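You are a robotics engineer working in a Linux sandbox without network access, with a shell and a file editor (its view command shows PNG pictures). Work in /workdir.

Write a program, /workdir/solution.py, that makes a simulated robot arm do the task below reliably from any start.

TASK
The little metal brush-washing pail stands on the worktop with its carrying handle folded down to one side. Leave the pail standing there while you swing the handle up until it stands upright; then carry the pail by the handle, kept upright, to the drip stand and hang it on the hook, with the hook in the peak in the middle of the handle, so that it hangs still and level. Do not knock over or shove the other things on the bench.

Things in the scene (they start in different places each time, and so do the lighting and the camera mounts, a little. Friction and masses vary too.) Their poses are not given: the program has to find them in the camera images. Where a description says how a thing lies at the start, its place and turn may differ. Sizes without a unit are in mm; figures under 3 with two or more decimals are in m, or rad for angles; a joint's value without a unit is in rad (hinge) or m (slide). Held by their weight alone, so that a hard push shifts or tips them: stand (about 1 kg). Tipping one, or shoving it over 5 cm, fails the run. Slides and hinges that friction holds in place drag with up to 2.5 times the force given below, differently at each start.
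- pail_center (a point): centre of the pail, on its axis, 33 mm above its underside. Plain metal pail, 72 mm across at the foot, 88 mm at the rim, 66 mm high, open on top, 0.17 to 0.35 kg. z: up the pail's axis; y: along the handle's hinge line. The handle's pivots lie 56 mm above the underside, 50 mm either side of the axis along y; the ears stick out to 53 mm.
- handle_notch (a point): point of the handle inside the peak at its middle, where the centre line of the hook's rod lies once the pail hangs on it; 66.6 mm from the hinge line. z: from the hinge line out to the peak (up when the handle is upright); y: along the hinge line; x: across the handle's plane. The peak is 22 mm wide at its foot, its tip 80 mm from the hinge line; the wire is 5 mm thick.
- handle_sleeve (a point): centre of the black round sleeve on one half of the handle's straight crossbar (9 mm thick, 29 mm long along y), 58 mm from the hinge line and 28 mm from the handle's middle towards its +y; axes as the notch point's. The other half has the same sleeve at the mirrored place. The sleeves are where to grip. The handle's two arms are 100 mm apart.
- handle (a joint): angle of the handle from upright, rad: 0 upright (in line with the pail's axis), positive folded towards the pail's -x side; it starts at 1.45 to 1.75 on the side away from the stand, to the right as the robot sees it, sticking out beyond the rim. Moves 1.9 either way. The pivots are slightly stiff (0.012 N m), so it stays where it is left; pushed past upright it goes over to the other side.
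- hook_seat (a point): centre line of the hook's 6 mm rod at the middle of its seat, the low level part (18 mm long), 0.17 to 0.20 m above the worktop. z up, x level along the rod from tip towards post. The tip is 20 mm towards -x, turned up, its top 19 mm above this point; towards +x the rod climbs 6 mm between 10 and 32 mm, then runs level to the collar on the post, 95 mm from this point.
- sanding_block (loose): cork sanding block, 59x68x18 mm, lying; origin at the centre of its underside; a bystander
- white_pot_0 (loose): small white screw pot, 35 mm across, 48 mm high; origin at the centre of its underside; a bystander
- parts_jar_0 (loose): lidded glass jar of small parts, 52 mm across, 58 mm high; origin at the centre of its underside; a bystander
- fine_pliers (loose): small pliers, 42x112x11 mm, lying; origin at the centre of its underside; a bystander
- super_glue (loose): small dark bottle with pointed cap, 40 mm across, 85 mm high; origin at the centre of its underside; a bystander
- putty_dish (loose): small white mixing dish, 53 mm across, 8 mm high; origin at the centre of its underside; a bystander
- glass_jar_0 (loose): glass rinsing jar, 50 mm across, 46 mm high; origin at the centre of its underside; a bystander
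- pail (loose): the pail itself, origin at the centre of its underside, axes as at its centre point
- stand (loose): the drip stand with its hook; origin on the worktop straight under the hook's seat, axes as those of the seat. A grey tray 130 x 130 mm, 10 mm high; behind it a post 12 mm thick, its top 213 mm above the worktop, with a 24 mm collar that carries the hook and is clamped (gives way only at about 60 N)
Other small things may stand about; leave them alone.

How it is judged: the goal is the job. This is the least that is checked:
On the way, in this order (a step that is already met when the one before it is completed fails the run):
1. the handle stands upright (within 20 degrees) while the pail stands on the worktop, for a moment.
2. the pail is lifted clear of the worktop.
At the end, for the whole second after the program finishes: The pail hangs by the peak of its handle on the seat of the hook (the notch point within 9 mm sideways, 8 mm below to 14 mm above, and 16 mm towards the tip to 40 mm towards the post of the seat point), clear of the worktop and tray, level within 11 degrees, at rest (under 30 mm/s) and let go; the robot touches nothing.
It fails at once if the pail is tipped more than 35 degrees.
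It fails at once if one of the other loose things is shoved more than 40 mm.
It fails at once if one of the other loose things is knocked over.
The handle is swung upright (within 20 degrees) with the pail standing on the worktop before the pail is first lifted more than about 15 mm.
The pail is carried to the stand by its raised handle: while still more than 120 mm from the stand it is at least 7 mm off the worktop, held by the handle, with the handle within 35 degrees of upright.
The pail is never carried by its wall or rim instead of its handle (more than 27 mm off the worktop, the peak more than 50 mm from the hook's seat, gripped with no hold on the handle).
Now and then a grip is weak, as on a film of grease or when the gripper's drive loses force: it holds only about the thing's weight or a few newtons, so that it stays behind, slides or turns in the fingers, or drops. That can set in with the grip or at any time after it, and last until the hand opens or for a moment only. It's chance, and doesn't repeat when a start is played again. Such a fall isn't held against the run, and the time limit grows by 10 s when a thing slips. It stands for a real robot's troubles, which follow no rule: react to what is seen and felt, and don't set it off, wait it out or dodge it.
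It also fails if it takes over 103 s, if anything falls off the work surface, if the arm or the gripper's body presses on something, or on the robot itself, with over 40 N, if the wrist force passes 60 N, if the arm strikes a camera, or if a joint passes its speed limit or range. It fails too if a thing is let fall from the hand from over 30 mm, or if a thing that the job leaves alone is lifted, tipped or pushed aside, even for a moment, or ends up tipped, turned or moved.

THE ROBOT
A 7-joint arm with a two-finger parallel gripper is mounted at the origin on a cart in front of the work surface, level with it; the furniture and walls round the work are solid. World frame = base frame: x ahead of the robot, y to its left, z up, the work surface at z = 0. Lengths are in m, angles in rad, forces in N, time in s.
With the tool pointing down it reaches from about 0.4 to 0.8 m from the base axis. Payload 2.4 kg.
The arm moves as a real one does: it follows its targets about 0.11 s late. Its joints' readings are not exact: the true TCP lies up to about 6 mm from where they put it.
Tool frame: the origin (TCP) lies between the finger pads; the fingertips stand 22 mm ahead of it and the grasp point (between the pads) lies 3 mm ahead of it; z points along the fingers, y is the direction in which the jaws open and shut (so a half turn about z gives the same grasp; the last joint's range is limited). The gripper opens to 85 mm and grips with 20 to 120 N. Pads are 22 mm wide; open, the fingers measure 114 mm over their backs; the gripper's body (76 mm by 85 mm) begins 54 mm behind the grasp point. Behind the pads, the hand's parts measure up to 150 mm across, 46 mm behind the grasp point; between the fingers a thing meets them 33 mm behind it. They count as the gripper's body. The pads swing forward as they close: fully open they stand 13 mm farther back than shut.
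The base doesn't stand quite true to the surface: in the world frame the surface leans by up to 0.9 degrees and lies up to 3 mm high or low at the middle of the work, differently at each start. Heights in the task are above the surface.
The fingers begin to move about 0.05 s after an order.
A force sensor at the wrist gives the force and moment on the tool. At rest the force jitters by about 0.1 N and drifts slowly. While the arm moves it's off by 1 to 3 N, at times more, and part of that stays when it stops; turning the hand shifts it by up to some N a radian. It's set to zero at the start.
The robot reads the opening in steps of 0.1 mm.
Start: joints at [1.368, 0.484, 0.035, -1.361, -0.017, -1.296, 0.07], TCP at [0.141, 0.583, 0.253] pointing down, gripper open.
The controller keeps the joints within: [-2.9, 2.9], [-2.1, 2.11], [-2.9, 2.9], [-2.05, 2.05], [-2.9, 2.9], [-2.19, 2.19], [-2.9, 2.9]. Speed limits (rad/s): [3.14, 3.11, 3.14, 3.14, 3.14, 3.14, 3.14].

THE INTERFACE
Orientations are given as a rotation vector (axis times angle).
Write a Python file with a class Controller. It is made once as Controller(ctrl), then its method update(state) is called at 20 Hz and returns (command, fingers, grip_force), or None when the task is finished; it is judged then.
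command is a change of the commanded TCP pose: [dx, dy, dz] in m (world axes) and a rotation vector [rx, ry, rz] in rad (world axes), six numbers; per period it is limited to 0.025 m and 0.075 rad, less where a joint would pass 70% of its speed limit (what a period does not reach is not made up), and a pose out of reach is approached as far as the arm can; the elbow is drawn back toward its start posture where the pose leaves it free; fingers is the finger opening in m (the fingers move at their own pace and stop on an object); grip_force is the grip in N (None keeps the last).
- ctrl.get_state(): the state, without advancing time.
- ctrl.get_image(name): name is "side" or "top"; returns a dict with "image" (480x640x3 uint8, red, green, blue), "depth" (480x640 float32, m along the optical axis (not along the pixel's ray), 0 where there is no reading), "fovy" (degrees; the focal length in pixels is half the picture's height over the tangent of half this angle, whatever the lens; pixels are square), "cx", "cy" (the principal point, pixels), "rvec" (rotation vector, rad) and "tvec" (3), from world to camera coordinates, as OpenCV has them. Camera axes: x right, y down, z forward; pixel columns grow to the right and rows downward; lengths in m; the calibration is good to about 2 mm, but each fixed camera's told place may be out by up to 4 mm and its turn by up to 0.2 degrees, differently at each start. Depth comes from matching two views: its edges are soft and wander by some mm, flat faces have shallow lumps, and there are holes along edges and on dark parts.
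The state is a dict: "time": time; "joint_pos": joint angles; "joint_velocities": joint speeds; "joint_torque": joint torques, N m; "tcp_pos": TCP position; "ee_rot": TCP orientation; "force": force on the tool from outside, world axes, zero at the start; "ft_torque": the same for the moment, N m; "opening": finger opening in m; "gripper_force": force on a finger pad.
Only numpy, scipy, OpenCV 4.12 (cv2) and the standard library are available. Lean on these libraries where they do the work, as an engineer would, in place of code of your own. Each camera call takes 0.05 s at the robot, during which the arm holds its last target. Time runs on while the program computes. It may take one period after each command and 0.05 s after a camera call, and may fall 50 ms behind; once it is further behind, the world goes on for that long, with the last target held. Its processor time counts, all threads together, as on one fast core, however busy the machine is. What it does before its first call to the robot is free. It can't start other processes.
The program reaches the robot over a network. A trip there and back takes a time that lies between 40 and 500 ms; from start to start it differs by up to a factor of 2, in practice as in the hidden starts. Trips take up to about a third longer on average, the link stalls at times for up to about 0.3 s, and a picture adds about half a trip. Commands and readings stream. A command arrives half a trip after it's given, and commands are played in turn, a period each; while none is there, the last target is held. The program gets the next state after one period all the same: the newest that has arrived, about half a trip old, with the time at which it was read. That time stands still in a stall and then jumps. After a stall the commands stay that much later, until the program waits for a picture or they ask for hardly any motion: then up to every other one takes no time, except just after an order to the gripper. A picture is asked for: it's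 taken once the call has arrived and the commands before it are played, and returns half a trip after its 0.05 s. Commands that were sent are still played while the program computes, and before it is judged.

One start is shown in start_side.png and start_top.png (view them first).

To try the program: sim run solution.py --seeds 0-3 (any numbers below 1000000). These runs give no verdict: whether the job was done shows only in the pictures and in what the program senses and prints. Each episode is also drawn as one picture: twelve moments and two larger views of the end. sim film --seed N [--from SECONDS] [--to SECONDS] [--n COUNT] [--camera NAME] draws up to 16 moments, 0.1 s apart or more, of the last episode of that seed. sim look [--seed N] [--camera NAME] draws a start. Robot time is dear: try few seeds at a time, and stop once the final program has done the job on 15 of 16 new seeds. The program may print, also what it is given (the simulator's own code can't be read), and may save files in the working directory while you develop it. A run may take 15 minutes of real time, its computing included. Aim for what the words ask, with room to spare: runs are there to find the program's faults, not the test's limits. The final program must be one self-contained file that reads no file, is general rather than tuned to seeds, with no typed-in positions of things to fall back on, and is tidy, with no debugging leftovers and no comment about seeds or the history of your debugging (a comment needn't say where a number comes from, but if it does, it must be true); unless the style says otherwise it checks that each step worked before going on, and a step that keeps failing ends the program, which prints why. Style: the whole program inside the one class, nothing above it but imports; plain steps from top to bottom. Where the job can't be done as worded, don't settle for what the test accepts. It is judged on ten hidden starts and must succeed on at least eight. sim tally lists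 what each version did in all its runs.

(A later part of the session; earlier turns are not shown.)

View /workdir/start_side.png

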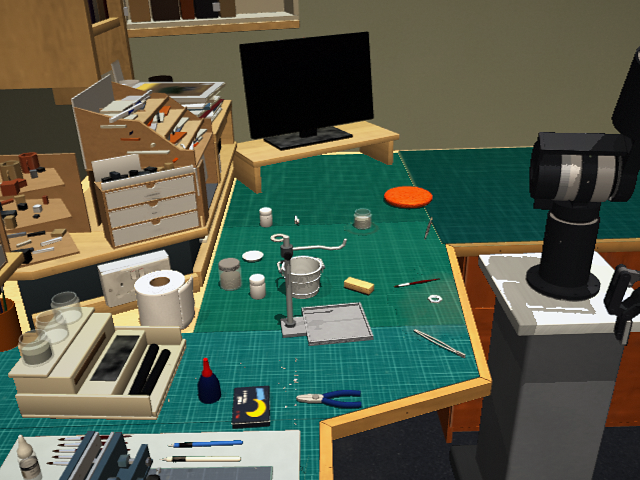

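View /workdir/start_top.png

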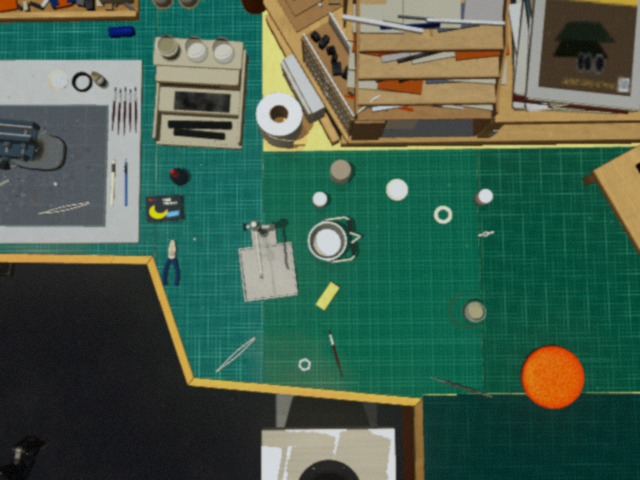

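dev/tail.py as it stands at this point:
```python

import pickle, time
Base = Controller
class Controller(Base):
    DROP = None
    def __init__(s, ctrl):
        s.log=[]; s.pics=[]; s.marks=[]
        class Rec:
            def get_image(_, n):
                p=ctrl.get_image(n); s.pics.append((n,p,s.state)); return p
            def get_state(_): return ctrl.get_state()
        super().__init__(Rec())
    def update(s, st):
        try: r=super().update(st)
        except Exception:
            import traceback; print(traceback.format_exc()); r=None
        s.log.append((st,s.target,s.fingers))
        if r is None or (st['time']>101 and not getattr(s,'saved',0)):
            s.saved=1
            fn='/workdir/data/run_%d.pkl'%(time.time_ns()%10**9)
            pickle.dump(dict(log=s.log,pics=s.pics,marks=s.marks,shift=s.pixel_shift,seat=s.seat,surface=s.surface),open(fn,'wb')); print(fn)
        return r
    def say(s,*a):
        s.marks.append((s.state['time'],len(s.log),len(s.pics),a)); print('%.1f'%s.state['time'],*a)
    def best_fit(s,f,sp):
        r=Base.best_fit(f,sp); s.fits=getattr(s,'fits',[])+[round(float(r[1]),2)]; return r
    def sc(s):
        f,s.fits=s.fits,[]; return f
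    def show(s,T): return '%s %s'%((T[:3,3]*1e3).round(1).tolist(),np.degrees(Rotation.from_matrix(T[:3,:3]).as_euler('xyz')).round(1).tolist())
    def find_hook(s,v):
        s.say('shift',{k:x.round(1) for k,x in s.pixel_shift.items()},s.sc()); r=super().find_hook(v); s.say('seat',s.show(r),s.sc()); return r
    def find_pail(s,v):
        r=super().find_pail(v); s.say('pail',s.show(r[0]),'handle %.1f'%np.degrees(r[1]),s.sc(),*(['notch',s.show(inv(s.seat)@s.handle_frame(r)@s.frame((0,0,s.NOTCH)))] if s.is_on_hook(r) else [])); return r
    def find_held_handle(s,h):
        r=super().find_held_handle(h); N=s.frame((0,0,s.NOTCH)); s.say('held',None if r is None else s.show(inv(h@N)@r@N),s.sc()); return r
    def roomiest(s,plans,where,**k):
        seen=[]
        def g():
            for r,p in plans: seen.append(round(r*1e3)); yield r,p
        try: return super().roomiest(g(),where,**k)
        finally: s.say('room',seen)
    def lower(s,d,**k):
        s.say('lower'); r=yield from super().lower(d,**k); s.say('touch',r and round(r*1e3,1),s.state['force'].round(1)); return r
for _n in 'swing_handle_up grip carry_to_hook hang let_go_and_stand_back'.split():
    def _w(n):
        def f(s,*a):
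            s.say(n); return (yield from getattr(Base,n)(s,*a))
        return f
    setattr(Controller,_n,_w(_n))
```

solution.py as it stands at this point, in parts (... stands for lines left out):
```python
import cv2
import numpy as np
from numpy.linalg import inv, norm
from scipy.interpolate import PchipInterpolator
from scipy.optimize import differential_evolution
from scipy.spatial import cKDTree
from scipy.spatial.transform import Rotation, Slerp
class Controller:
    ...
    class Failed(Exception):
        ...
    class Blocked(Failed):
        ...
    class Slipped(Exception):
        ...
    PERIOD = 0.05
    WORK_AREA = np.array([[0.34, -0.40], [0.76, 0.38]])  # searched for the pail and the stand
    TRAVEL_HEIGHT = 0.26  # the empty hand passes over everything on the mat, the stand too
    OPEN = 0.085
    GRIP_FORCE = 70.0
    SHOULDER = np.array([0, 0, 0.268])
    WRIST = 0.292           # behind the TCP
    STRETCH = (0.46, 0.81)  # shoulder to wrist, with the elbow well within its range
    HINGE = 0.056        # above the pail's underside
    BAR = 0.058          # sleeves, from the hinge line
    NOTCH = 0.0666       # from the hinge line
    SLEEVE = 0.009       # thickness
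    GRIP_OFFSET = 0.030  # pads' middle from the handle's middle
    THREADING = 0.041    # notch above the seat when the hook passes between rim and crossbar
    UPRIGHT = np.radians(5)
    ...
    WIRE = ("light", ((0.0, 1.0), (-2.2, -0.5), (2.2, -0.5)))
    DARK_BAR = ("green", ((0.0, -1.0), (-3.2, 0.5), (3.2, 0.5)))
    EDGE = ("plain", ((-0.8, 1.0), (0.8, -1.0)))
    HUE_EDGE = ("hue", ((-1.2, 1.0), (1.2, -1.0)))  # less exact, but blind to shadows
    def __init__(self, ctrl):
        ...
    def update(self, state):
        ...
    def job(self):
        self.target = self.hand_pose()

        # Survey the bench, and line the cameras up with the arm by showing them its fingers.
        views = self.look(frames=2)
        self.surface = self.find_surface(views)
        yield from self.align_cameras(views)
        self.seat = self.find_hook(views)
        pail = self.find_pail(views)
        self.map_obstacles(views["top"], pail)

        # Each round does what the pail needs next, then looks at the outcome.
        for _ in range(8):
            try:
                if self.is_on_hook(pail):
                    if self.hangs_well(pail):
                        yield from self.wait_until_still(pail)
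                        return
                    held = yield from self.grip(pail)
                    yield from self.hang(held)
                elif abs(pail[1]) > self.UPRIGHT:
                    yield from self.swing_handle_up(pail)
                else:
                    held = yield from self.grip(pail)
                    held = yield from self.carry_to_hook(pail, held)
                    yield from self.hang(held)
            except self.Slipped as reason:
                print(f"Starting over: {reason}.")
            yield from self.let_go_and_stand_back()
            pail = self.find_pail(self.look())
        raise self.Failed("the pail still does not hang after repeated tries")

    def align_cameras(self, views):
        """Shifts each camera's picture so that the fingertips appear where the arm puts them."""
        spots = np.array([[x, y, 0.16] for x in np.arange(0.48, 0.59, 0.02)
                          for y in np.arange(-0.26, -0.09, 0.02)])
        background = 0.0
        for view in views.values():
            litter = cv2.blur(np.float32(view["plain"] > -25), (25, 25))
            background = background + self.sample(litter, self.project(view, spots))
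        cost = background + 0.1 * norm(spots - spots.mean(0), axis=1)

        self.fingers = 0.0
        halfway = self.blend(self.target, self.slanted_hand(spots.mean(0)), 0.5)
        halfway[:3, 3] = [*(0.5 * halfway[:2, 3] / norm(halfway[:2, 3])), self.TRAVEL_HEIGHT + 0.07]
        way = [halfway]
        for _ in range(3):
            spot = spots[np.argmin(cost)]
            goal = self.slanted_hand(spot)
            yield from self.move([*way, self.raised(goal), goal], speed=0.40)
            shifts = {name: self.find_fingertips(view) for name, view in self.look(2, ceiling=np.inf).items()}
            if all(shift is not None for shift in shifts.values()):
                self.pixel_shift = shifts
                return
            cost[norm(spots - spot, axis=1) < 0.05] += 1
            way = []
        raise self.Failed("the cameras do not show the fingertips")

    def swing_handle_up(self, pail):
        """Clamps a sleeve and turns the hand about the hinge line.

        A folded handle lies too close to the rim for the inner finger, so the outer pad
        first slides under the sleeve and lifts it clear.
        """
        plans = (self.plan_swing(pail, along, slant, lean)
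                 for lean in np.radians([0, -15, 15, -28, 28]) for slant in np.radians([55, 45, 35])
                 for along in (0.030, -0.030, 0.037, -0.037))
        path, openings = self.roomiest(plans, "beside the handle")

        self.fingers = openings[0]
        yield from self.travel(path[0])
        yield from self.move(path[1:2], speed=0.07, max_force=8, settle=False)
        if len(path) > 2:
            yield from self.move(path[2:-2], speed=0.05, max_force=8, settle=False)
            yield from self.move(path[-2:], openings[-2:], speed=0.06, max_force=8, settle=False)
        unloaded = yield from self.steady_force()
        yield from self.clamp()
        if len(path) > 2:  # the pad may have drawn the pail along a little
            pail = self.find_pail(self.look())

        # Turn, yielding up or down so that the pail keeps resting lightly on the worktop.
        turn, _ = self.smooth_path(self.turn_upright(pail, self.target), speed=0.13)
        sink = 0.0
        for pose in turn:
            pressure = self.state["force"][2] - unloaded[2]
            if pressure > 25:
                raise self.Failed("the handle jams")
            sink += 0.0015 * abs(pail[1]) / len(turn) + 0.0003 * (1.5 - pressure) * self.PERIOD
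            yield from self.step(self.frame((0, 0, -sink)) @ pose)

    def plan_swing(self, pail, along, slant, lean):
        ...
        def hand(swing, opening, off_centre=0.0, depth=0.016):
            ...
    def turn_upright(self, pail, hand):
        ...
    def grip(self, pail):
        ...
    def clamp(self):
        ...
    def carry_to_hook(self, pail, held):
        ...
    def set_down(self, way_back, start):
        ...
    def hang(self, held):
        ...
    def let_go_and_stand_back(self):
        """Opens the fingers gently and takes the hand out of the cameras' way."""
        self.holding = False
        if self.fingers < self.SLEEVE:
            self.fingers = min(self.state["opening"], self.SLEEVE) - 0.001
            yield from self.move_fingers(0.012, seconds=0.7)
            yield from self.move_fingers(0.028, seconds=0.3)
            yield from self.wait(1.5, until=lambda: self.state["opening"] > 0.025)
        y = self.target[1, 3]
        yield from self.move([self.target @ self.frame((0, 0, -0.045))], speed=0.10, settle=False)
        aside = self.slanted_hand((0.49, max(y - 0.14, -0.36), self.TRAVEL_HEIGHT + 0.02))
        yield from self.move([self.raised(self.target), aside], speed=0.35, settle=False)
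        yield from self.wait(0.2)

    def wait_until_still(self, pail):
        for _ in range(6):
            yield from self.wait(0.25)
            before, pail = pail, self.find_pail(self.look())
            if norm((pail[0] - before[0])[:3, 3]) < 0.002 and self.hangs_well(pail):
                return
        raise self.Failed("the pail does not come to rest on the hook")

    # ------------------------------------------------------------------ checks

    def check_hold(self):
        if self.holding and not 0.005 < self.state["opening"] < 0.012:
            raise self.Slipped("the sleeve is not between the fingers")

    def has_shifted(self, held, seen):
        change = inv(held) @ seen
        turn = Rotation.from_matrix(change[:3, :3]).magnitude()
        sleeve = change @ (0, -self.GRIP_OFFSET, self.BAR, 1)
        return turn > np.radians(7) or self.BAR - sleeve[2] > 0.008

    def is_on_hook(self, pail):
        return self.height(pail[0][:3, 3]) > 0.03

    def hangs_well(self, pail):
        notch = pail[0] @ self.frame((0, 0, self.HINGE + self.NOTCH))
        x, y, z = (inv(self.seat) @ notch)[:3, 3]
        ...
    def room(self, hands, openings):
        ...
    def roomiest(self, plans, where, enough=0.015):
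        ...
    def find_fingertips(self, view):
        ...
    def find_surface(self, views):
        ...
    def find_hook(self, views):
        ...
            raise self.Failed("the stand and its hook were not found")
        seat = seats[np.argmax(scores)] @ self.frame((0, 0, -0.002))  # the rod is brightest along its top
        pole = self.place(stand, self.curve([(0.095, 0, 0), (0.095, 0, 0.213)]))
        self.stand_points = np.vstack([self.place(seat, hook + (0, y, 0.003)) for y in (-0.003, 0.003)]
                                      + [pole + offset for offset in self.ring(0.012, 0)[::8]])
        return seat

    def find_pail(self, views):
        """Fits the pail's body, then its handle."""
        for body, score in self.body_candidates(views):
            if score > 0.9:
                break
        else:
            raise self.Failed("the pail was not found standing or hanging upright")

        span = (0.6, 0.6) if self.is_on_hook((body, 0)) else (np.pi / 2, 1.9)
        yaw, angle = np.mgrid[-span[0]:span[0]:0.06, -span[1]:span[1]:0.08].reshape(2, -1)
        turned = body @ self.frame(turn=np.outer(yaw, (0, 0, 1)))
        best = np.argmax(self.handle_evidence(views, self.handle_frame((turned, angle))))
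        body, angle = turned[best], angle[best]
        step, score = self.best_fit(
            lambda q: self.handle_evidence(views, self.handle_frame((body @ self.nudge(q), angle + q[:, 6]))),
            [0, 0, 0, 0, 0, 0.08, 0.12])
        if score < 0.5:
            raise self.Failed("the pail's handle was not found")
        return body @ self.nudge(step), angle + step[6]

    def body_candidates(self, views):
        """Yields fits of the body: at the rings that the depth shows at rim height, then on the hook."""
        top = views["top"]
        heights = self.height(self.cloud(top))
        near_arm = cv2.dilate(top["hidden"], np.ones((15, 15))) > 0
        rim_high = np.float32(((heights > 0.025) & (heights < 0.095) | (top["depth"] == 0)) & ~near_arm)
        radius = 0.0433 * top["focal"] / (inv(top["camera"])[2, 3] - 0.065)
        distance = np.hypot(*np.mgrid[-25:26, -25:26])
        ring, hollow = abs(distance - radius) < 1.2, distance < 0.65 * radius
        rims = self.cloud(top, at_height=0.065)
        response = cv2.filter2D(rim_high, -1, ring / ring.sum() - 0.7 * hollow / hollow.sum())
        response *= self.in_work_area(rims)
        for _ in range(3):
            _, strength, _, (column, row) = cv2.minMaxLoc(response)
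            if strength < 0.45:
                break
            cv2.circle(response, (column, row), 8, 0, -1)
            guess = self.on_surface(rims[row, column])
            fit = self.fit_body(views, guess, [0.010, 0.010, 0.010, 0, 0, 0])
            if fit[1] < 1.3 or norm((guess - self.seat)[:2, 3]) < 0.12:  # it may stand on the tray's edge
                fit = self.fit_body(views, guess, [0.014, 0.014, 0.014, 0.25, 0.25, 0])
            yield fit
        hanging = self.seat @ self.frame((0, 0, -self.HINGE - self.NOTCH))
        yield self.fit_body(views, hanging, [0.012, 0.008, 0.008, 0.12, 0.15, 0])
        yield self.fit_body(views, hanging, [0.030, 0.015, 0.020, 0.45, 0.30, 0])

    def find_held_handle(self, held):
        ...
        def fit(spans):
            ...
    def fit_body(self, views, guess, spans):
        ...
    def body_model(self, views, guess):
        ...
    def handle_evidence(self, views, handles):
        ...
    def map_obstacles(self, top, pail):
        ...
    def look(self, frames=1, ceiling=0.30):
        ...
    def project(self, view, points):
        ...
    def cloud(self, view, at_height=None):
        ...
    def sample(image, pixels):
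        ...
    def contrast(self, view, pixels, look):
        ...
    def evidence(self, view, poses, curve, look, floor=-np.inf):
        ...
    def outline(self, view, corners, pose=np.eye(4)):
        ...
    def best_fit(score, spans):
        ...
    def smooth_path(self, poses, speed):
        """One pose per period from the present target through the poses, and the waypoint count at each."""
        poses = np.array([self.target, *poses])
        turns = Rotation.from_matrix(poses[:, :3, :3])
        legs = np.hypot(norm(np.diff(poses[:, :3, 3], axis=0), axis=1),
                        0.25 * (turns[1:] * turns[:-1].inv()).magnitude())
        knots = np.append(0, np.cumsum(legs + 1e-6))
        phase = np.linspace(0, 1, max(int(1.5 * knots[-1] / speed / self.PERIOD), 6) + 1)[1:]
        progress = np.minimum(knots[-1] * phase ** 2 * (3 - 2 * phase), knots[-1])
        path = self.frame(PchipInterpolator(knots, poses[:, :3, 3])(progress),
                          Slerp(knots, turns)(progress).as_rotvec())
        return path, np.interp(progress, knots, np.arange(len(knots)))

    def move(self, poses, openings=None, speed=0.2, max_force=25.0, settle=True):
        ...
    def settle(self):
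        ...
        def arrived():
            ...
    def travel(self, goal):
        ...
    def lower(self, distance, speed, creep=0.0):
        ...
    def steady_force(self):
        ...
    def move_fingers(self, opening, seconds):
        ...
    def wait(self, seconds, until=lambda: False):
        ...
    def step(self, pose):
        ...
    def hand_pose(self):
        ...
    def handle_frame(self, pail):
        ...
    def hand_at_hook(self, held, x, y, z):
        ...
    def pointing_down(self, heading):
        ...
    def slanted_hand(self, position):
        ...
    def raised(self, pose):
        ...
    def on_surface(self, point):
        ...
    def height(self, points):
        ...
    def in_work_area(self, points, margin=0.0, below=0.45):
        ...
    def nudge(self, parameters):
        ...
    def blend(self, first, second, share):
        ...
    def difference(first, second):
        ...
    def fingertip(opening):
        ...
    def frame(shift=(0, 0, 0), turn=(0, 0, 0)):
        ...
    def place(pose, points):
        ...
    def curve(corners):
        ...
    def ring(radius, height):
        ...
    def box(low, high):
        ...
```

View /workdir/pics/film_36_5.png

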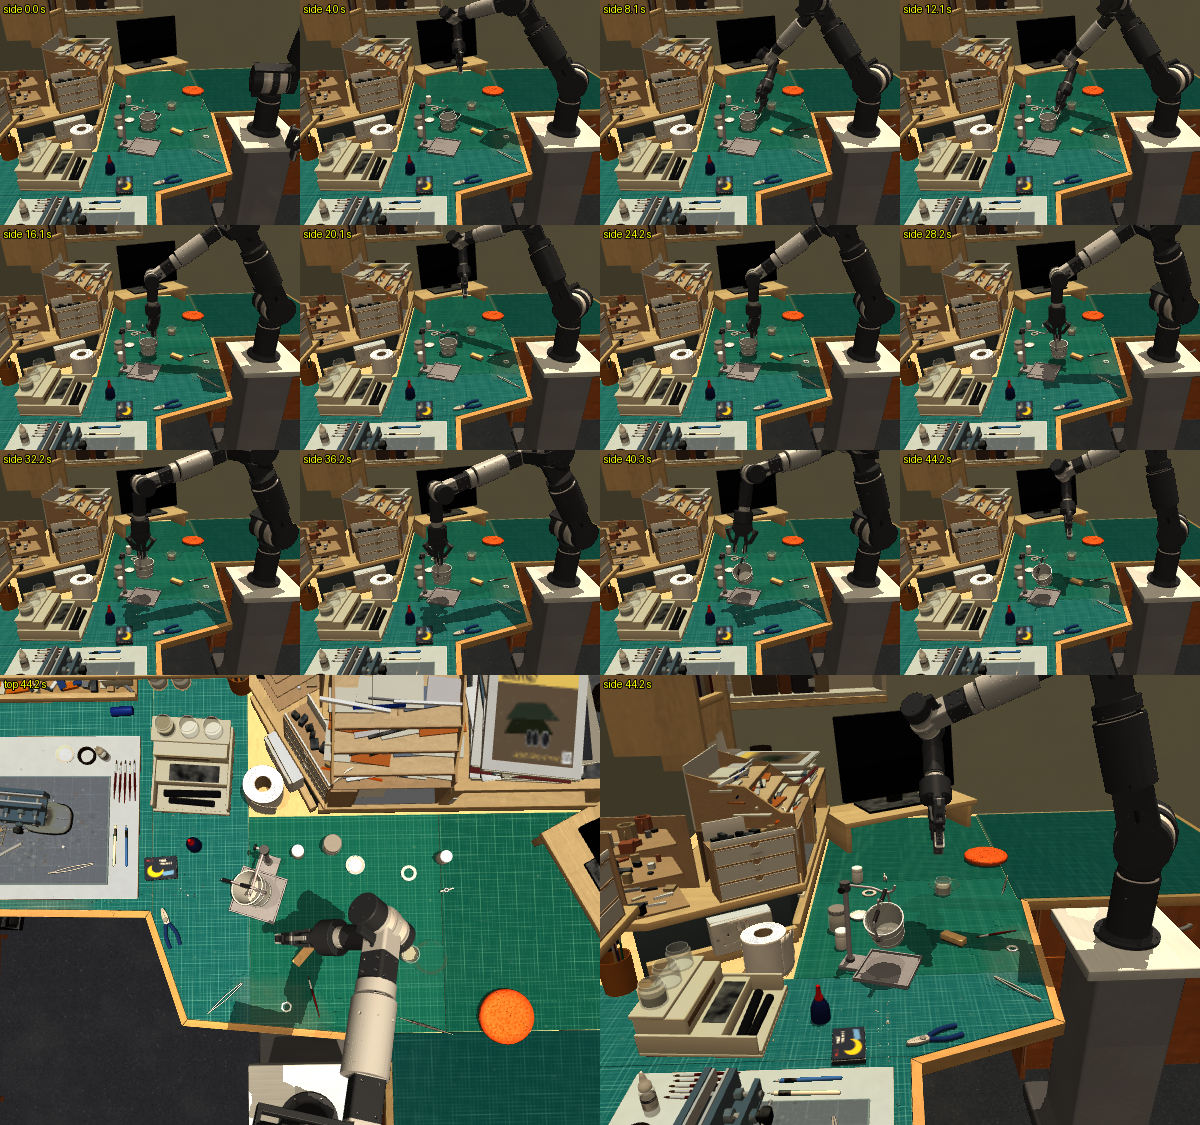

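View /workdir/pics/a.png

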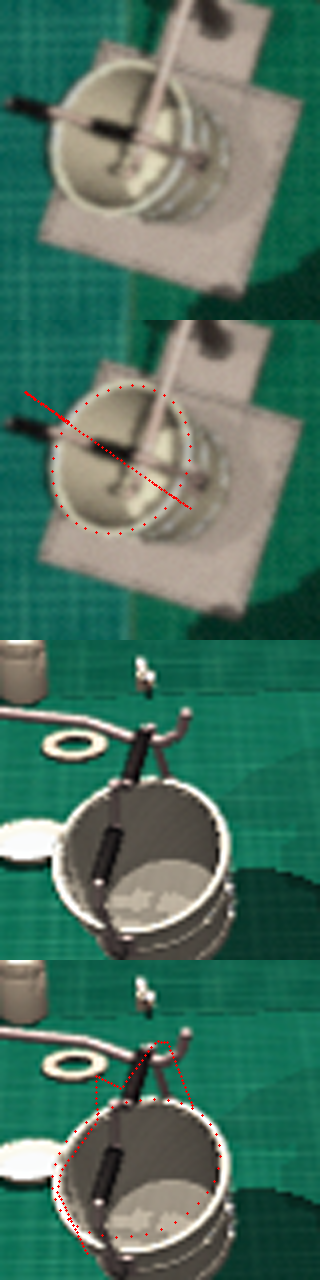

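```bash
cd /workdir; python3 - <<'E'
s=open('solution.py').read()
def rep(a,b):
    global s
    assert s.count(a)==1,(a,s.count(a)); s=s.replace(a,b)
a=s.index("        # Each round does"); b=s.index("    def align_cameras")
s=s[:a]+'''        # Each round does what the pail needs next, then looks at the outcome.
        for _ in range(7):
            try:
                if abs(pail[1]) > self.UPRIGHT:
                    yield from self.swing_handle_up(pail)
                else:
                    held = yield from self.grip(pail)
                    held = yield from self.carry_to_hook(pail, held)
                    yield from self.hang(held)
            except self.Slipped as reason:
                print(f"Trying again: {reason}.")
            yield from self.let_go_and_stand_back()
            pail = self.find_pail(self.look())
            if self.is_on_hook(pail[0]):
                yield from self.confirm_hanging(pail[0])
                return
        raise self.Failed("the pail still does not hang after repeated tries")

'''+s[b:]
a=s.index("    def wait_until_still"); b=s.index("    # ------------------------------------------------------------------ checks")
s=s[:a]+'''    def confirm_hanging(self, body):
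        """Watches the pail until it is seen to hang level and still under the seat."""
        for _ in range(4):
            yield from self.wait(0.25)
            before, body = body, self.find_body(self.look())
            if norm((body - before)[:3, 3]) < 0.002 and self.hangs_level(body):
                return
        raise self.Failed("the pail is on the hook, but it hangs askew or keeps swinging")

'''+s[b:]
a=s.index("    def is_on_hook"); b=s.index("    def room(")
s=s[:a]+'''    def is_on_hook(self, body):
        return self.height(body[:3, 3]) > 0.03

    def hangs_level(self, body):
        x, y, z, _ = inv(self.seat) @ body @ (0, 0, self.HINGE + self.NOTCH, 1)
        level = body[2, 2] > np.cos(np.radians(8))
        return level and -0.015 < x < 0.032 and abs(y) < 0.007 and -0.007 < z < 0.009

'''+s[b:]
a=s.index("    def find_pail"); b=s.index("        turned = body @ self.frame(turn=np.outer")
s=s[:a]+'''    def find_pail(self, views):
        """Fits the pail's body, then the heading and angle of its handle."""
        body = self.find_body(views)
        yaw, angle = np.mgrid[-np.pi / 2:np.pi / 2:0.06, -1.9:1.9:0.08].reshape(2, -1)
'''+s[b:]
rep('''        if score < 0.5:
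            raise self.Failed("the pail's handle''','''        if score < 0.5 and not self.is_on_hook(body):
            raise self.Failed("the pail's handle''')
rep('''    def body_candidates''','''    def find_body(self, views):
        for body, score in self.body_candidates(views):
            if score > 0.9:
                return body
        raise self.Failed("the pail was not found standing or hanging upright")

    def body_candidates''')
rep("0.25 * (turns[1:]","0.30 * (turns[1:]")
rep("self.target), speed=0.13)","self.target), speed=0.15)")
rep('''aside], speed=0.35, settle=False)
        yield from self.wait(0.2)
''','''aside], speed=0.35)
''')
open('solution.py','w').write(s)
t=open('dev/tail.py').read()
t=t.replace("s.is_on_hook(r)","s.is_on_hook(r[0])")
open('dev/tail.py','w').write(t)
E
cat solution.py; awk 'length>115' solution.py
```

```text
import cv2
import numpy as np
from numpy.linalg import inv, norm
from scipy.interpolate import PchipInterpolator
from scipy.optimize import differential_evolution
from scipy.spatial import cKDTree
from scipy.spatial.transform import Rotation, Slerp


class Controller:
    """Swings the pail's handle up, carries the pail by it and hangs it on the hook.

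    Poses are 4x4 matrices in the world frame; lengths in m, angles in rad. A pail is a pair
    (pose of its body, angle of its handle). Steps that move the arm are generators which
    yield one command per period.
    """

    class Failed(Exception):
        """The job cannot go on."""

    class Blocked(Failed):
        """The hand or its load has run into something."""

    class Slipped(Exception):
        """The pail has moved in the fingers or has left them."""

    PERIOD = 0.05
    WORK_AREA = np.array([[0.34, -0.40], [0.76, 0.38]])  # searched for the pail and the stand
    TRAVEL_HEIGHT = 0.26  # the empty hand passes over everything on the mat, the stand too
    OPEN = 0.085
    GRIP_FORCE = 70.0

    SHOULDER = np.array([0, 0, 0.268])
    WRIST = 0.292           # behind the TCP
    STRETCH = (0.46, 0.81)  # shoulder to wrist, with the elbow well within its range

    HINGE = 0.056        # above the pail's underside
    BAR = 0.058          # sleeves, from the hinge line
    NOTCH = 0.0666       # from the hinge line
    SLEEVE = 0.009       # thickness
    GRIP_OFFSET = 0.030  # pads' middle from the handle's middle
    THREADING = 0.041    # notch above the seat when the hook passes between rim and crossbar
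    UPRIGHT = np.radians(5)

    # How a curve shows in a picture: the channel, and (pixels across the curve, weight) pairs.
    WIRE = ("light", ((0.0, 1.0), (-2.2, -0.5), (2.2, -0.5)))
    DARK_BAR = ("green", ((0.0, -1.0), (-3.2, 0.5), (3.2, 0.5)))
    EDGE = ("plain", ((-0.8, 1.0), (0.8, -1.0)))
    HUE_EDGE = ("hue", ((-1.2, 1.0), (1.2, -1.0)))  # less exact, but blind to shadows

    def __init__(self, ctrl):
        self.ctrl = ctrl
        self.state = None
        self.target = None   # commanded pose of the TCP
        self.fingers = self.OPEN
        self.holding = False
        self.pixel_shift = {"top": np.zeros(2), "side": np.zeros(2)}
        self.surface = None  # frame of the worktop
        self.seat = None     # frame of the hook's seat
        self.clutter = None  # points on the things that are to be left alone
        self.stand_points = None
        self.body_in_handle = None
        self.steps = self.job()

    def update(self, state):
        self.state = state
        try:
            return next(self.steps), self.fingers, self.GRIP_FORCE
        except StopIteration:
            print("Done: the pail hangs on the hook.")
        except self.Failed as reason:
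            print(f"Stopped: {reason}.")
        return None

    # ------------------------------------------------------------------ the job

    def job(self):
        self.target = self.hand_pose()

        # Survey the bench, and line the cameras up with the arm by showing them its fingers.
        views = self.look(frames=2)
        self.surface = self.find_surface(views)
        yield from self.align_cameras(views)
        self.seat = self.find_hook(views)
        pail = self.find_pail(views)
        self.map_obstacles(views["top"], pail)

        # Each round does what the pail needs next, then looks at the outcome.
        for _ in range(7):
            try:
                if abs(pail[1]) > self.UPRIGHT:
                    yield from self.swing_handle_up(pail)
                else:
                    held = yield from self.grip(pail)
                    held = yield from self.carry_to_hook(pail, held)
                    yield from self.hang(held)
            except self.Slipped as reason:
                print(f"Trying again: {reason}.")
            yield from self.let_go_and_stand_back()
            pail = self.find_pail(self.look())
            if self.is_on_hook(pail[0]):
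                yield from self.confirm_hanging(pail[0])
                return
        raise self.Failed("the pail still does not hang after repeated tries")

    def align_cameras(self, views):
        """Shifts each camera's picture so that the fingertips appear where the arm puts them."""
        spots = np.array([[x, y, 0.16] for x in np.arange(0.48, 0.59, 0.02)
                          for y in np.arange(-0.26, -0.09, 0.02)])
        background = 0.0
        for view in views.values():
            litter = cv2.blur(np.float32(view["plain"] > -25), (25, 25))
            background = background + self.sample(litter, self.project(view, spots))
        cost = background + 0.1 * norm(spots - spots.mean(0), axis=1)

        self.fingers = 0.0
        halfway = self.blend(self.target, self.slanted_hand(spots.mean(0)), 0.5)
        halfway[:3, 3] = [*(0.5 * halfway[:2, 3] / norm(halfway[:2, 3])), self.TRAVEL_HEIGHT + 0.07]
        way = [halfway]
        for _ in range(3):
            spot = spots[np.argmin(cost)]
            goal = self.slanted_hand(spot)
            yield from self.move([*way, self.raised(goal), goal], speed=0.40)
            shifts = {name: self.find_fingertips(view) for name, view in self.look(2, ceiling=np.inf).items()}
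            if all(shift is not None for shift in shifts.values()):
                self.pixel_shift = shifts
                return
            cost[norm(spots - spot, axis=1) < 0.05] += 1
            way = []
        raise self.Failed("the cameras do not show the fingertips")

    def swing_handle_up(self, pail):
        """Clamps a sleeve and turns the hand about the hinge line.

        A folded handle lies too close to the rim for the inner finger, so the outer pad
        first slides under the sleeve and lifts it clear.
        """
        plans = (self.plan_swing(pail, along, slant, lean)
                 for lean in np.radians([0, -15, 15, -28, 28]) for slant in np.radians([55, 45, 35])
                 for along in (0.030, -0.030, 0.037, -0.037))
        path, openings = self.roomiest(plans, "beside the handle")

        self.fingers = openings[0]
        yield from self.travel(path[0])
        yield from self.move(path[1:2], speed=0.07, max_force=8, settle=False)
        if len(path) > 2:
            yield from self.move(path[2:-2], speed=0.05, max_force=8, settle=False)
            yield from self.move(path[-2:], openings[-2:], speed=0.06, max_force=8, settle=False)
        unloaded = yield from self.steady_force()
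        yield from self.clamp()
        if len(path) > 2:  # the pad may have drawn the pail along a little
            pail = self.find_pail(self.look())

        # Turn, yielding up or down so that the pail keeps resting lightly on the worktop.
        turn, _ = self.smooth_path(self.turn_upright(pail, self.target), speed=0.15)
        sink = 0.0
        for pose in turn:
            pressure = self.state["force"][2] - unloaded[2]
            if pressure > 25:
                raise self.Failed("the handle jams")
            sink += 0.0015 * abs(pail[1]) / len(turn) + 0.0003 * (1.5 - pressure) * self.PERIOD
            yield from self.step(self.frame((0, 0, -sink)) @ pose)

    def plan_swing(self, pail, along, slant, lean):
        """The room that a swing leaves, and its hand poses and openings up to the clamping."""
        body, angle = pail
        if angle < 0:
            body, angle = body @ self.frame(turn=(0, 0, np.pi)), -angle
        side = np.sign(body[1, 0])
        clamp_at = min(angle, np.radians(62))
        slant = min(slant, clamp_at)

        def hand(swing, opening, off_centre=0.0, depth=0.016):
            """The hand with the sleeve off_centre towards the outer pad, depth from the fingertips."""
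            sleeve = self.handle_frame((body, swing)) @ self.frame((0, side * along, self.BAR))
            return (sleeve @ self.frame(turn=(0, swing - slant, 0)) @ self.frame(turn=(side * lean, 0, 0))
                    @ self.frame((off_centre, 0, self.fingertip(opening) - depth))
                    @ self.pointing_down(-side * np.pi / 2)), opening

        stages = []
        if angle > clamp_at:
            start = max(angle + 0.1, 1.8) if angle > 1.3 else angle + 0.12
            on_pad = (self.OPEN - self.SLEEVE) / 2
            for swing, depth in zip(np.linspace(start, clamp_at, 5), np.linspace(0.017, 0.013, 5)):
                stages.append(hand(swing, self.OPEN, on_pad, depth))
            stages.append(hand(clamp_at, self.OPEN, on_pad - 0.007, 0.013))
        stages.append(hand(clamp_at, 0.026))
        stages.insert(0, (stages[0][0] @ self.frame((0, 0, -0.045)), stages[0][1]))
        path, openings = map(list, zip(*stages))
        turn = self.turn_upright((body, clamp_at), path[-1])
        return self.room(path + turn, openings + [0.028] * len(turn)), (path, openings)

    def turn_upright(self, pail, hand):
        """The poses through which a hand that holds the handle sets it upright."""
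        held = inv(self.handle_frame(pail)) @ hand
        return [self.handle_frame((pail[0], angle)) @ held for angle in np.linspace(pail[1], 0, 7)[1:]]

    def grip(self, pail):
        """Clamps the sleeve on the -y side of the handle. Returns the handle's frame in the hand."""
        handle = self.handle_frame(pail)
        half_turn = self.frame(turn=(0, 0, np.pi))
        heading = np.degrees(np.arctan2(handle[1, 1], handle[0, 1]))
        if not -135 < heading < 45:  # keeps the last joint in range here and at the hook
            handle, heading = handle @ half_turn, (heading + 360) % 360 - 180
        choices = [(handle, np.pi / 2)] + ([(handle @ half_turn, -np.pi / 2)] if heading > -50 else [])

        opening = 0.030
        plans = []
        for lean in np.radians([0, 15, 30]):  # away from the peak, to keep clear of the hook
            for handle, twist in choices:
                hand = (handle @ self.frame((0, -self.GRIP_OFFSET, self.BAR), (lean, 0, 0))
                        @ self.frame((0, 0, 0.003)) @ self.pointing_down(twist))
                above = hand @ self.frame((0, 0, -0.05))
                plans.append((self.room([above, hand], [opening] * 2), (handle, above, hand)))
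        handle, above, hand = self.roomiest(plans, "above the handle", enough=0.008)

        self.fingers = opening
        yield from self.travel(above)
        yield from self.move([hand], speed=0.08, max_force=8)
        yield from self.clamp()
        self.body_in_handle = inv(handle) @ pail[0]
        return inv(self.hand_pose()) @ handle

    def clamp(self):
        yield from self.move_fingers(0.0, seconds=0.6)
        if not (yield from self.wait(1.5, until=lambda: self.state["gripper_force"] > self.GRIP_FORCE / 2)):
            raise self.Slipped("the grip does not build up its force")
        self.holding = True
        self.check_hold()

    def carry_to_hook(self, pail, held):
        """Carries the pail low to the stand, checks its hold, and threads the handle over the tip."""
        body = pail[0]
        start = self.target
        x, y, _ = (inv(self.seat) @ body)[:3, 3]
        beside = (-0.040, -0.110) if y < -0.08 else (min(x, -0.075), y)
        corridor = self.place(self.seat, np.linspace((x, y, 0), (*beside, 0), 20))
        corridor = np.vstack([corridor, np.linspace(corridor[-1], self.seat[:3, 3], 10)])
        below = cKDTree(corridor[:, :2]).query(self.clutter[:, :2])[0] < 0.065
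        lift = self.height(self.clutter[below]).max(initial=0.010) + 0.025
        notch_height = lift + self.HINGE + self.NOTCH - self.height(self.seat[:3, 3])

        lifted = self.frame((0, 0, lift - self.height(body[:3, 3]))) @ start
        waiting = self.hand_at_hook(held, *beside, notch_height)
        yield from self.move([lifted], speed=0.08, max_force=15, settle=False)
        yield from self.move([waiting], speed=0.20, max_force=15)

        seen = self.find_held_handle(held)
        if seen is None or self.has_shifted(held, seen):
            yield from self.set_down([lifted], start)
            raise self.Slipped("the pail had shifted in the fingers")

        rise = [self.hand_at_hook(seen, min(beside[0], -0.055), 0.6 * beside[1], self.THREADING - 0.005),
                self.hand_at_hook(seen, -0.055, 0, self.THREADING)]
        yield from self.move(rise, speed=0.15, max_force=12, settle=False)
        try:
            yield from self.move([self.hand_at_hook(seen, 0, 0, self.THREADING)],
                                 speed=0.06, max_force=6.5, settle=False)
        except self.Blocked:
            yield from self.move(rise[-1:], speed=0.08, max_force=45, settle=False)
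            yield from self.set_down([rise[0], waiting, lifted], start)
            raise self.Slipped("the handle caught on the tip of the hook")
        return seen

    def set_down(self, way_back, start):
        yield from self.move(way_back, speed=0.20, max_force=20)
        yield from self.lower(self.target[2, 3] - start[2, 3], speed=0.015)

    def hang(self, held):
        """Lowers the peak onto the seat until the hook is felt to take the weight."""
        for _ in range(3):
            above = self.hand_at_hook(held, 0, 0, self.THREADING)
            yield from self.move([above], speed=0.06)
            depth = yield from self.lower(self.THREADING + 0.007, speed=0.020, creep=0.022)
            if depth is not None and depth > self.THREADING - 0.008:
                return
            # The pail has turned in the fingers, or the rod has missed the peak: measure again.
            yield from self.move([above], speed=0.06)
            seen = self.find_held_handle(held)
            held = held if seen is None else seen
        raise self.Failed("the hook does not find the peak of the handle")

    def let_go_and_stand_back(self):
        """Opens the fingers gently and takes the hand out of the cameras' way."""
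        self.holding = False
        if self.fingers < self.SLEEVE:
            self.fingers = min(self.state["opening"], self.SLEEVE) - 0.001
            yield from self.move_fingers(0.012, seconds=0.7)
            yield from self.move_fingers(0.028, seconds=0.3)
            yield from self.wait(1.5, until=lambda: self.state["opening"] > 0.025)
        y = self.target[1, 3]
        yield from self.move([self.target @ self.frame((0, 0, -0.045))], speed=0.10, settle=False)
        aside = self.slanted_hand((0.49, max(y - 0.14, -0.36), self.TRAVEL_HEIGHT + 0.02))
        yield from self.move([self.raised(self.target), aside], speed=0.35)

    def confirm_hanging(self, body):
        """Watches the pail until it is seen to hang level and still under the seat."""
        for _ in range(4):
            yield from self.wait(0.25)
            before, body = body, self.find_body(self.look())
            if norm((body - before)[:3, 3]) < 0.002 and self.hangs_level(body):
                return
        raise self.Failed("the pail is on the hook, but it hangs askew or keeps swinging")

    # ------------------------------------------------------------------ checks
< truncated lines 306-487 >
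...if turned_score > score + 0.15:
            step, score = turned, turned_score
        return inv(hand) @ pivot @ self.nudge(step) @ to_handle if score > 0.7 else None

    def fit_body(self, views, guess, spans):
        pivot = self.frame((0, 0, 0.050))
        evidence = self.body_model(views, guess)
        step, score = self.best_fit(lambda q: evidence(guess @ pivot @ self.nudge(q) @ inv(pivot)), spans)
        return guess @ pivot @ self.nudge(step) @ inv(pivot), score

    def body_model(self, views, guess):
        """Returns a function that scores poses of the pail's body near the guess."""
        rim = self.ring(0.0433, 0.0655)
        shape = np.vstack([self.ring(0.0365, 0), self.ring(0.0455, 0.063), self.ring(0.0455, 0.067)])
        parts = [(views["top"], rim, self.WIRE), (views["side"], rim, self.WIRE),
                 (views["top"], self.outline(views["top"], self.ring(0.0472, 0.0655), guess), self.EDGE),
                 (views["side"], self.outline(views["side"], shape, guess), self.EDGE)]
        return lambda poses: sum(self.evidence(view, poses, curve, look) / len(curve)
                                 for view, curve, look in parts) / len(parts)

    def handle_evidence(self, views, handles):
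        """Scores frames of the handle by its black sleeves and its wire, which is bright where lit."""
        sleeve = self.curve([(0, 0.040, self.BAR), (0, 0.016, self.BAR)])
        wires = (self.curve([(0, 0.050, 0.014), (0, 0.050, 0.050), (0, 0.044, 0.057)]),
                 self.curve([(0, 0.011, self.BAR), (0, 0, 0.080)]))
        total = 0.0
        for view in views.values():
            for mirror in ((1, 1, 1), (1, -1, 1)):
                total += 1.5 * self.evidence(view, handles, sleeve * mirror, self.DARK_BAR)
                total += sum(self.evidence(view, handles, wire * mirror, self.WIRE, floor=0) for wire in wires)
        return total / (4 * (1.5 * len(sleeve) + sum(map(len, wires))))

    def map_obstacles(self, top, pail):
        """Keeps the raised points of the top view that belong to neither pail nor stand."""
        points = self.cloud(top)
        points = points[self.in_work_area(points, margin=0.12) & (self.height(points) > 0.010)]
        handle = self.place(self.handle_frame(pail), self.curve(
            [(0, 0.05, 0), (0, 0.05, self.BAR), (0, 0, self.BAR), (0, 0, 0.08),
             (0, 0, self.BAR), (0, -0.05, self.BAR), (0, -0.05, 0)]))
        on_pail = ((norm(points[:, :2] - pail[0][:2, 3], axis=1) < 0.062)
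                   | (cKDTree(handle[:, :2]).query(points[:, :2])[0] < 0.018))
        x, y, _ = self.place(inv(self.seat), points).T
        on_stand = (x > -0.07) & (x < np.where(abs(y) < 0.045, 0.125, 0.07)) & (abs(y) < 0.07)
        self.clutter = points[~on_pail & ~on_stand][::3]

    # ------------------------------------------------------------------ pictures

    def look(self, frames=1, ceiling=0.30):
        """Takes pictures with both cameras. What is above the ceiling (the arm) is blanked."""
        views = {}
        for name in ("top", "side"):
            shots = [self.ctrl.get_image(name) for _ in range(frames if name == "top" else 1)]
            shot = shots[0]
            colour = np.mean([each["image"] for each in shots], axis=0, dtype=np.float32)
            view = views[name] = {
                "name": name,
                "camera": self.frame(shot["tvec"], shot["rvec"]),
                "focal": colour.shape[0] / 2 / np.tan(np.radians(shot["fovy"]) / 2),
                "centre": np.array([shot["cx"], shot["cy"]]),
                "depth": cv2.medianBlur(shot["depth"], 3),
                "light": np.minimum(colour[..., 0], colour[..., 2]),
                "green": colour[..., 1].copy(),
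                "plain": np.minimum(colour[..., 0] - colour[..., 1], 0),  # 0, less on the green mat
            }
            view["hue"] = 100 * view["plain"] / (view["green"] + 10)
            view["hidden"] = np.float32(self.cloud(view)[..., 2] > ceiling)
        self.state = self.ctrl.get_state()
        return views

    def project(self, view, points):
        seen = self.place(view["camera"], points)
        return view["focal"] * seen[..., :2] / seen[..., 2:] + view["centre"] + self.pixel_shift[view["name"]]

    def cloud(self, view, at_height=None):
        """World point of each pixel: by its depth (NaN in holes), or where its ray meets a height."""
        rows, columns = np.indices(view["depth"].shape, dtype=np.float32)
        u, v = view["centre"] + self.pixel_shift[view["name"]]
        pose = inv(view["camera"])
        rays = np.dstack([columns - u, rows - v, np.full_like(rows, view["focal"])]) @ pose[:3, :3].T / view["focal"]
        if at_height is None:
            depth = np.where(view["depth"] > 0, view["depth"], np.nan)
        else:
            depth = (at_height - pose[2, 3]) / rays[..., 2]
        return pose[:3, 3] + rays * depth[..., None]

    @staticmethod
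    def sample(image, pixels):
        grid = np.float32(pixels).reshape(-1, pixels.shape[-2], 2)
        return cv2.remap(image, grid, None, cv2.INTER_CUBIC).reshape(pixels.shape[:-1])

    def contrast(self, view, pixels, look):
        """How clearly each point of a curve in the picture has the given look."""
        channel, taps = look
        across = np.gradient(pixels, axis=-2)[..., ::-1] * (1, -1)
        across /= np.hypot(across[..., :1], across[..., 1:]) + 1e-9
        response = sum(weight * self.sample(view[channel], pixels + offset * across) for offset, weight in taps)
        return np.arcsinh(response / 20) * (self.sample(view["hidden"], pixels) < 0.5)

    def evidence(self, view, poses, curve, look, floor=-np.inf):
        pixels = self.project(view, self.place(poses, curve))
        return np.maximum(self.contrast(view, pixels, look), floor).sum(-1)

    def outline(self, view, corners, pose=np.eye(4)):
        """The curve on a convex part that forms its silhouette in a view."""
        pixels = np.float32(self.project(view, self.place(pose, corners)))
        hull = cv2.convexHull(pixels, returnPoints=False)[:, 0]
        return self.curve(corners[np.append(hull, hull[0])])

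    @staticmethod
    def best_fit(score, spans):
        """The parameters within +-spans that score highest, and their score."""
        result = differential_evolution(
            lambda population: -score(population.T), [(-span, span) for span in spans],
            popsize=20, maxiter=70, tol=0.002, polish=False, vectorized=True, updating="deferred", seed=0)
        return result.x, -result.fun

    # ------------------------------------------------------------------ motion

    def smooth_path(self, poses, speed):
        """One pose per period from the present target through the poses, and the waypoint count at each."""
        poses = np.array([self.target, *poses])
        turns = Rotation.from_matrix(poses[:, :3, :3])
        legs = np.hypot(norm(np.diff(poses[:, :3, 3], axis=0), axis=1),
                        0.30 * (turns[1:] * turns[:-1].inv()).magnitude())
        knots = np.append(0, np.cumsum(legs + 1e-6))
        phase = np.linspace(0, 1, max(int(1.5 * knots[-1] / speed / self.PERIOD), 6) + 1)[1:]
        progress = np.minimum(knots[-1] * phase ** 2 * (3 - 2 * phase), knots[-1])
        path = self.frame(PchipInterpolator(knots, poses[:, :3, 3])(progress),
                          Slerp(knots, turns)(progress).as_rotvec())
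        return path, np.interp(progress, knots, np.arange(len(knots)))

    def move(self, poses, openings=None, speed=0.2, max_force=25.0, settle=True):
        """Moves smoothly through the poses; with settle, waits there and takes out any error."""
        openings = [self.fingers, *(openings or [])]
        for pose, passed in zip(*self.smooth_path(poses, speed)):
            if norm(self.state["force"]) > max_force:
                raise self.Blocked("the hand has run into something")
            self.fingers = np.interp(passed, np.arange(len(openings)), openings)
            yield from self.step(pose)
        if settle:
            yield from self.settle()

    def settle(self):
        """Waits for the arm to reach its target and makes up any motion that it has left out."""
        goal = self.target

        def arrived():
            shift, turn = np.split(self.difference(self.hand_pose(), goal), 2)
            return norm(shift) < 0.0012 and norm(turn) < 0.01

        for _ in range(3):
            if (yield from self.wait(1.5, until=arrived)):
                return
            self.target = self.hand_pose()
            yield from self.move([goal], speed=0.08, settle=False)
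        raise self.Failed("the arm cannot reach the pose it needs")

    def travel(self, goal):
        yield from self.move([self.raised(self.target), self.raised(goal), goal], speed=0.30)

    def lower(self, distance, speed, creep=0.0):
        """Goes down until the load is borne and returns how far that was, or None if it is not.

        The hand slows for the last stretch (creep) and on contact, and gives way to sideways pushes.
        """
        start = self.target
        rest = yield from self.steady_force()
        pushes = [np.zeros(3)] * 4
        aside, depth, patience = np.zeros(2), 0.0, 3.0
        while patience > 0:
            yield from self.step(self.frame((*aside, -depth)) @ start)
            pushes = pushes[1:] + [self.state["force"] - rest]
            *sideways, upward = np.mean(pushes, axis=0)
            if upward > 1.3 and norm(sideways) < max(1.0, 0.3 * upward):
                break
            aside += 0.003 * self.PERIOD * (sideways - np.clip(sideways, -0.4, 0.4))
            aside = np.clip(aside, -0.007, 0.007)
            pace = speed if depth < distance - creep else 0.005
            pace *= np.clip(1.5 - norm([*sideways, upward]) / 1.4, 0, 1)
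            depth = min(depth + pace * self.PERIOD, distance)
            if pace < 0.001 or depth == distance:
                patience -= self.PERIOD * (3 if depth == distance else 1)
        if upward < 1.0:
            return None
        depth = start[2, 3] - self.state["tcp_pos"][2]
        yield from self.move([self.frame((*aside, -depth)) @ start], speed=0.03, max_force=45, settle=False)
        return depth

    def steady_force(self):
        readings = []
        for _ in range(6):
            yield from self.step(self.target)
            readings.append(self.state["force"])
        return np.mean(readings, axis=0)

    def move_fingers(self, opening, seconds):
        for self.fingers in np.linspace(self.fingers, opening, round(seconds / self.PERIOD)):
            yield from self.step(self.target)

    def wait(self, seconds, until=lambda: False):
        """Holds still; returns whether the condition came true in time."""
        for _ in range(round(seconds / self.PERIOD)):
            if until():
                break
            yield from self.step(self.target)
        return until()

    def step(self, pose):
        """One period's command."""
        self.check_hold()
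        command = self.difference(self.target, pose)
        self.target = pose
        yield command

    # ------------------------------------------------------------------ geometry

    def hand_pose(self):
        return self.frame(self.state["tcp_pos"], self.state["ee_rot"])

    def handle_frame(self, pail):
        """Origin on the hinge line, z towards the peak."""
        body, angle = pail
        return body @ self.frame((0, 0, self.HINGE), np.multiply.outer(angle, (0, -1, 0)))

    def hand_at_hook(self, held, x, y, z):
        """The hand's pose that holds the handle plumb across the rod, its notch at x, y, z from the seat."""
        heading = np.arctan2(self.seat[1, 0], self.seat[0, 0])
        notch = self.frame(self.place(self.seat, np.array([[x, y, z]]))[0], (0, 0, heading + np.pi))
        return notch @ self.frame((0, 0, -self.NOTCH)) @ inv(held)

    def pointing_down(self, heading):
        return self.frame(turn=(0, 0, heading)) @ self.frame(turn=(np.pi, 0, 0))

    def slanted_hand(self, position):
        """Reaching in from the right, so that the arm hides nothing to the left of the fingers."""
        return self.frame(position, (np.pi / 4, 0, 0)) @ self.pointing_down(0)

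    def raised(self, pose):
        return self.frame((0, 0, max(self.TRAVEL_HEIGHT - pose[2, 3], 0))) @ pose

    def on_surface(self, point):
        return self.surface @ self.frame(self.place(inv(self.surface), point[None])[0] * (1, 1, 0))

    def height(self, points):
        return (points - self.surface[:3, 3]) @ self.surface[:3, 2]

    def in_work_area(self, points, margin=0.0, below=0.45):
        low, high = self.WORK_AREA + [[-margin], [margin]]
        return np.all((points[..., :2] > low) & (points[..., :2] < high), axis=-1) & (points[..., 2] < below)

    def nudge(self, parameters):
        return self.frame(parameters[..., :3], parameters[..., 3:6])

    def blend(self, first, second, share):
        shift, turn = np.split(share * self.difference(first, second), 2)
        pose = self.frame(turn=turn) @ first
        pose[:3, 3] = first[:3, 3] + shift
        return pose

    @staticmethod
    def difference(first, second):
        turn = Rotation.from_matrix(second[:3, :3] @ first[:3, :3].T)
        return np.append(second[:3, 3] - first[:3, 3], turn.as_rotvec())

    @staticmethod
    def fingertip(opening):
        """How far the fingertips stand ahead of the TCP."""
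        return 0.022 - 0.013 * (opening / 0.085) ** 2.7

    @staticmethod
    def frame(shift=(0, 0, 0), turn=(0, 0, 0)):
        """A pose, or a stack of poses, from translation and rotation vector."""
        shift, turn = (np.array(part, dtype=float) for part in np.broadcast_arrays(shift, turn))
        pose = np.zeros(shift.shape[:-1] + (4, 4))
        pose[..., :3, :3] = Rotation.from_rotvec(turn).as_matrix()
        pose[..., :3, 3] = shift
        pose[..., 3, 3] = 1
        return pose

    @staticmethod
    def place(pose, points):
        return points @ np.swapaxes(pose[..., :3, :3], -1, -2) + pose[..., None, :3, 3]

    @staticmethod
    def curve(corners):
        """Points about 3 mm apart along a polyline."""
        corners = np.array(corners, dtype=float)
        length = np.append(0, np.cumsum(norm(np.diff(corners, axis=0), axis=1)))
        stops = np.linspace(0, length[-1], int(length[-1] / 0.003) + 2)
        return np.column_stack([np.interp(stops, length, column) for column in corners.T])

    @staticmethod
    def ring(radius, height):
        angles = np.linspace(0, 2 * np.pi, 72, endpoint=False)
        return np.column_stack([radius * np.cos(angles), radius * np.sin(angles), np.full(72, height)])

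    @staticmethod
    def box(low, high):
        return np.stack(np.meshgrid(*zip(low, high)), axis=-1).reshape(-1, 3)
        rays = np.dstack([columns - u, rows - v, np.full_like(rows, view["focal"])]) @ pose[:3, :3].T / view["focal"]
```

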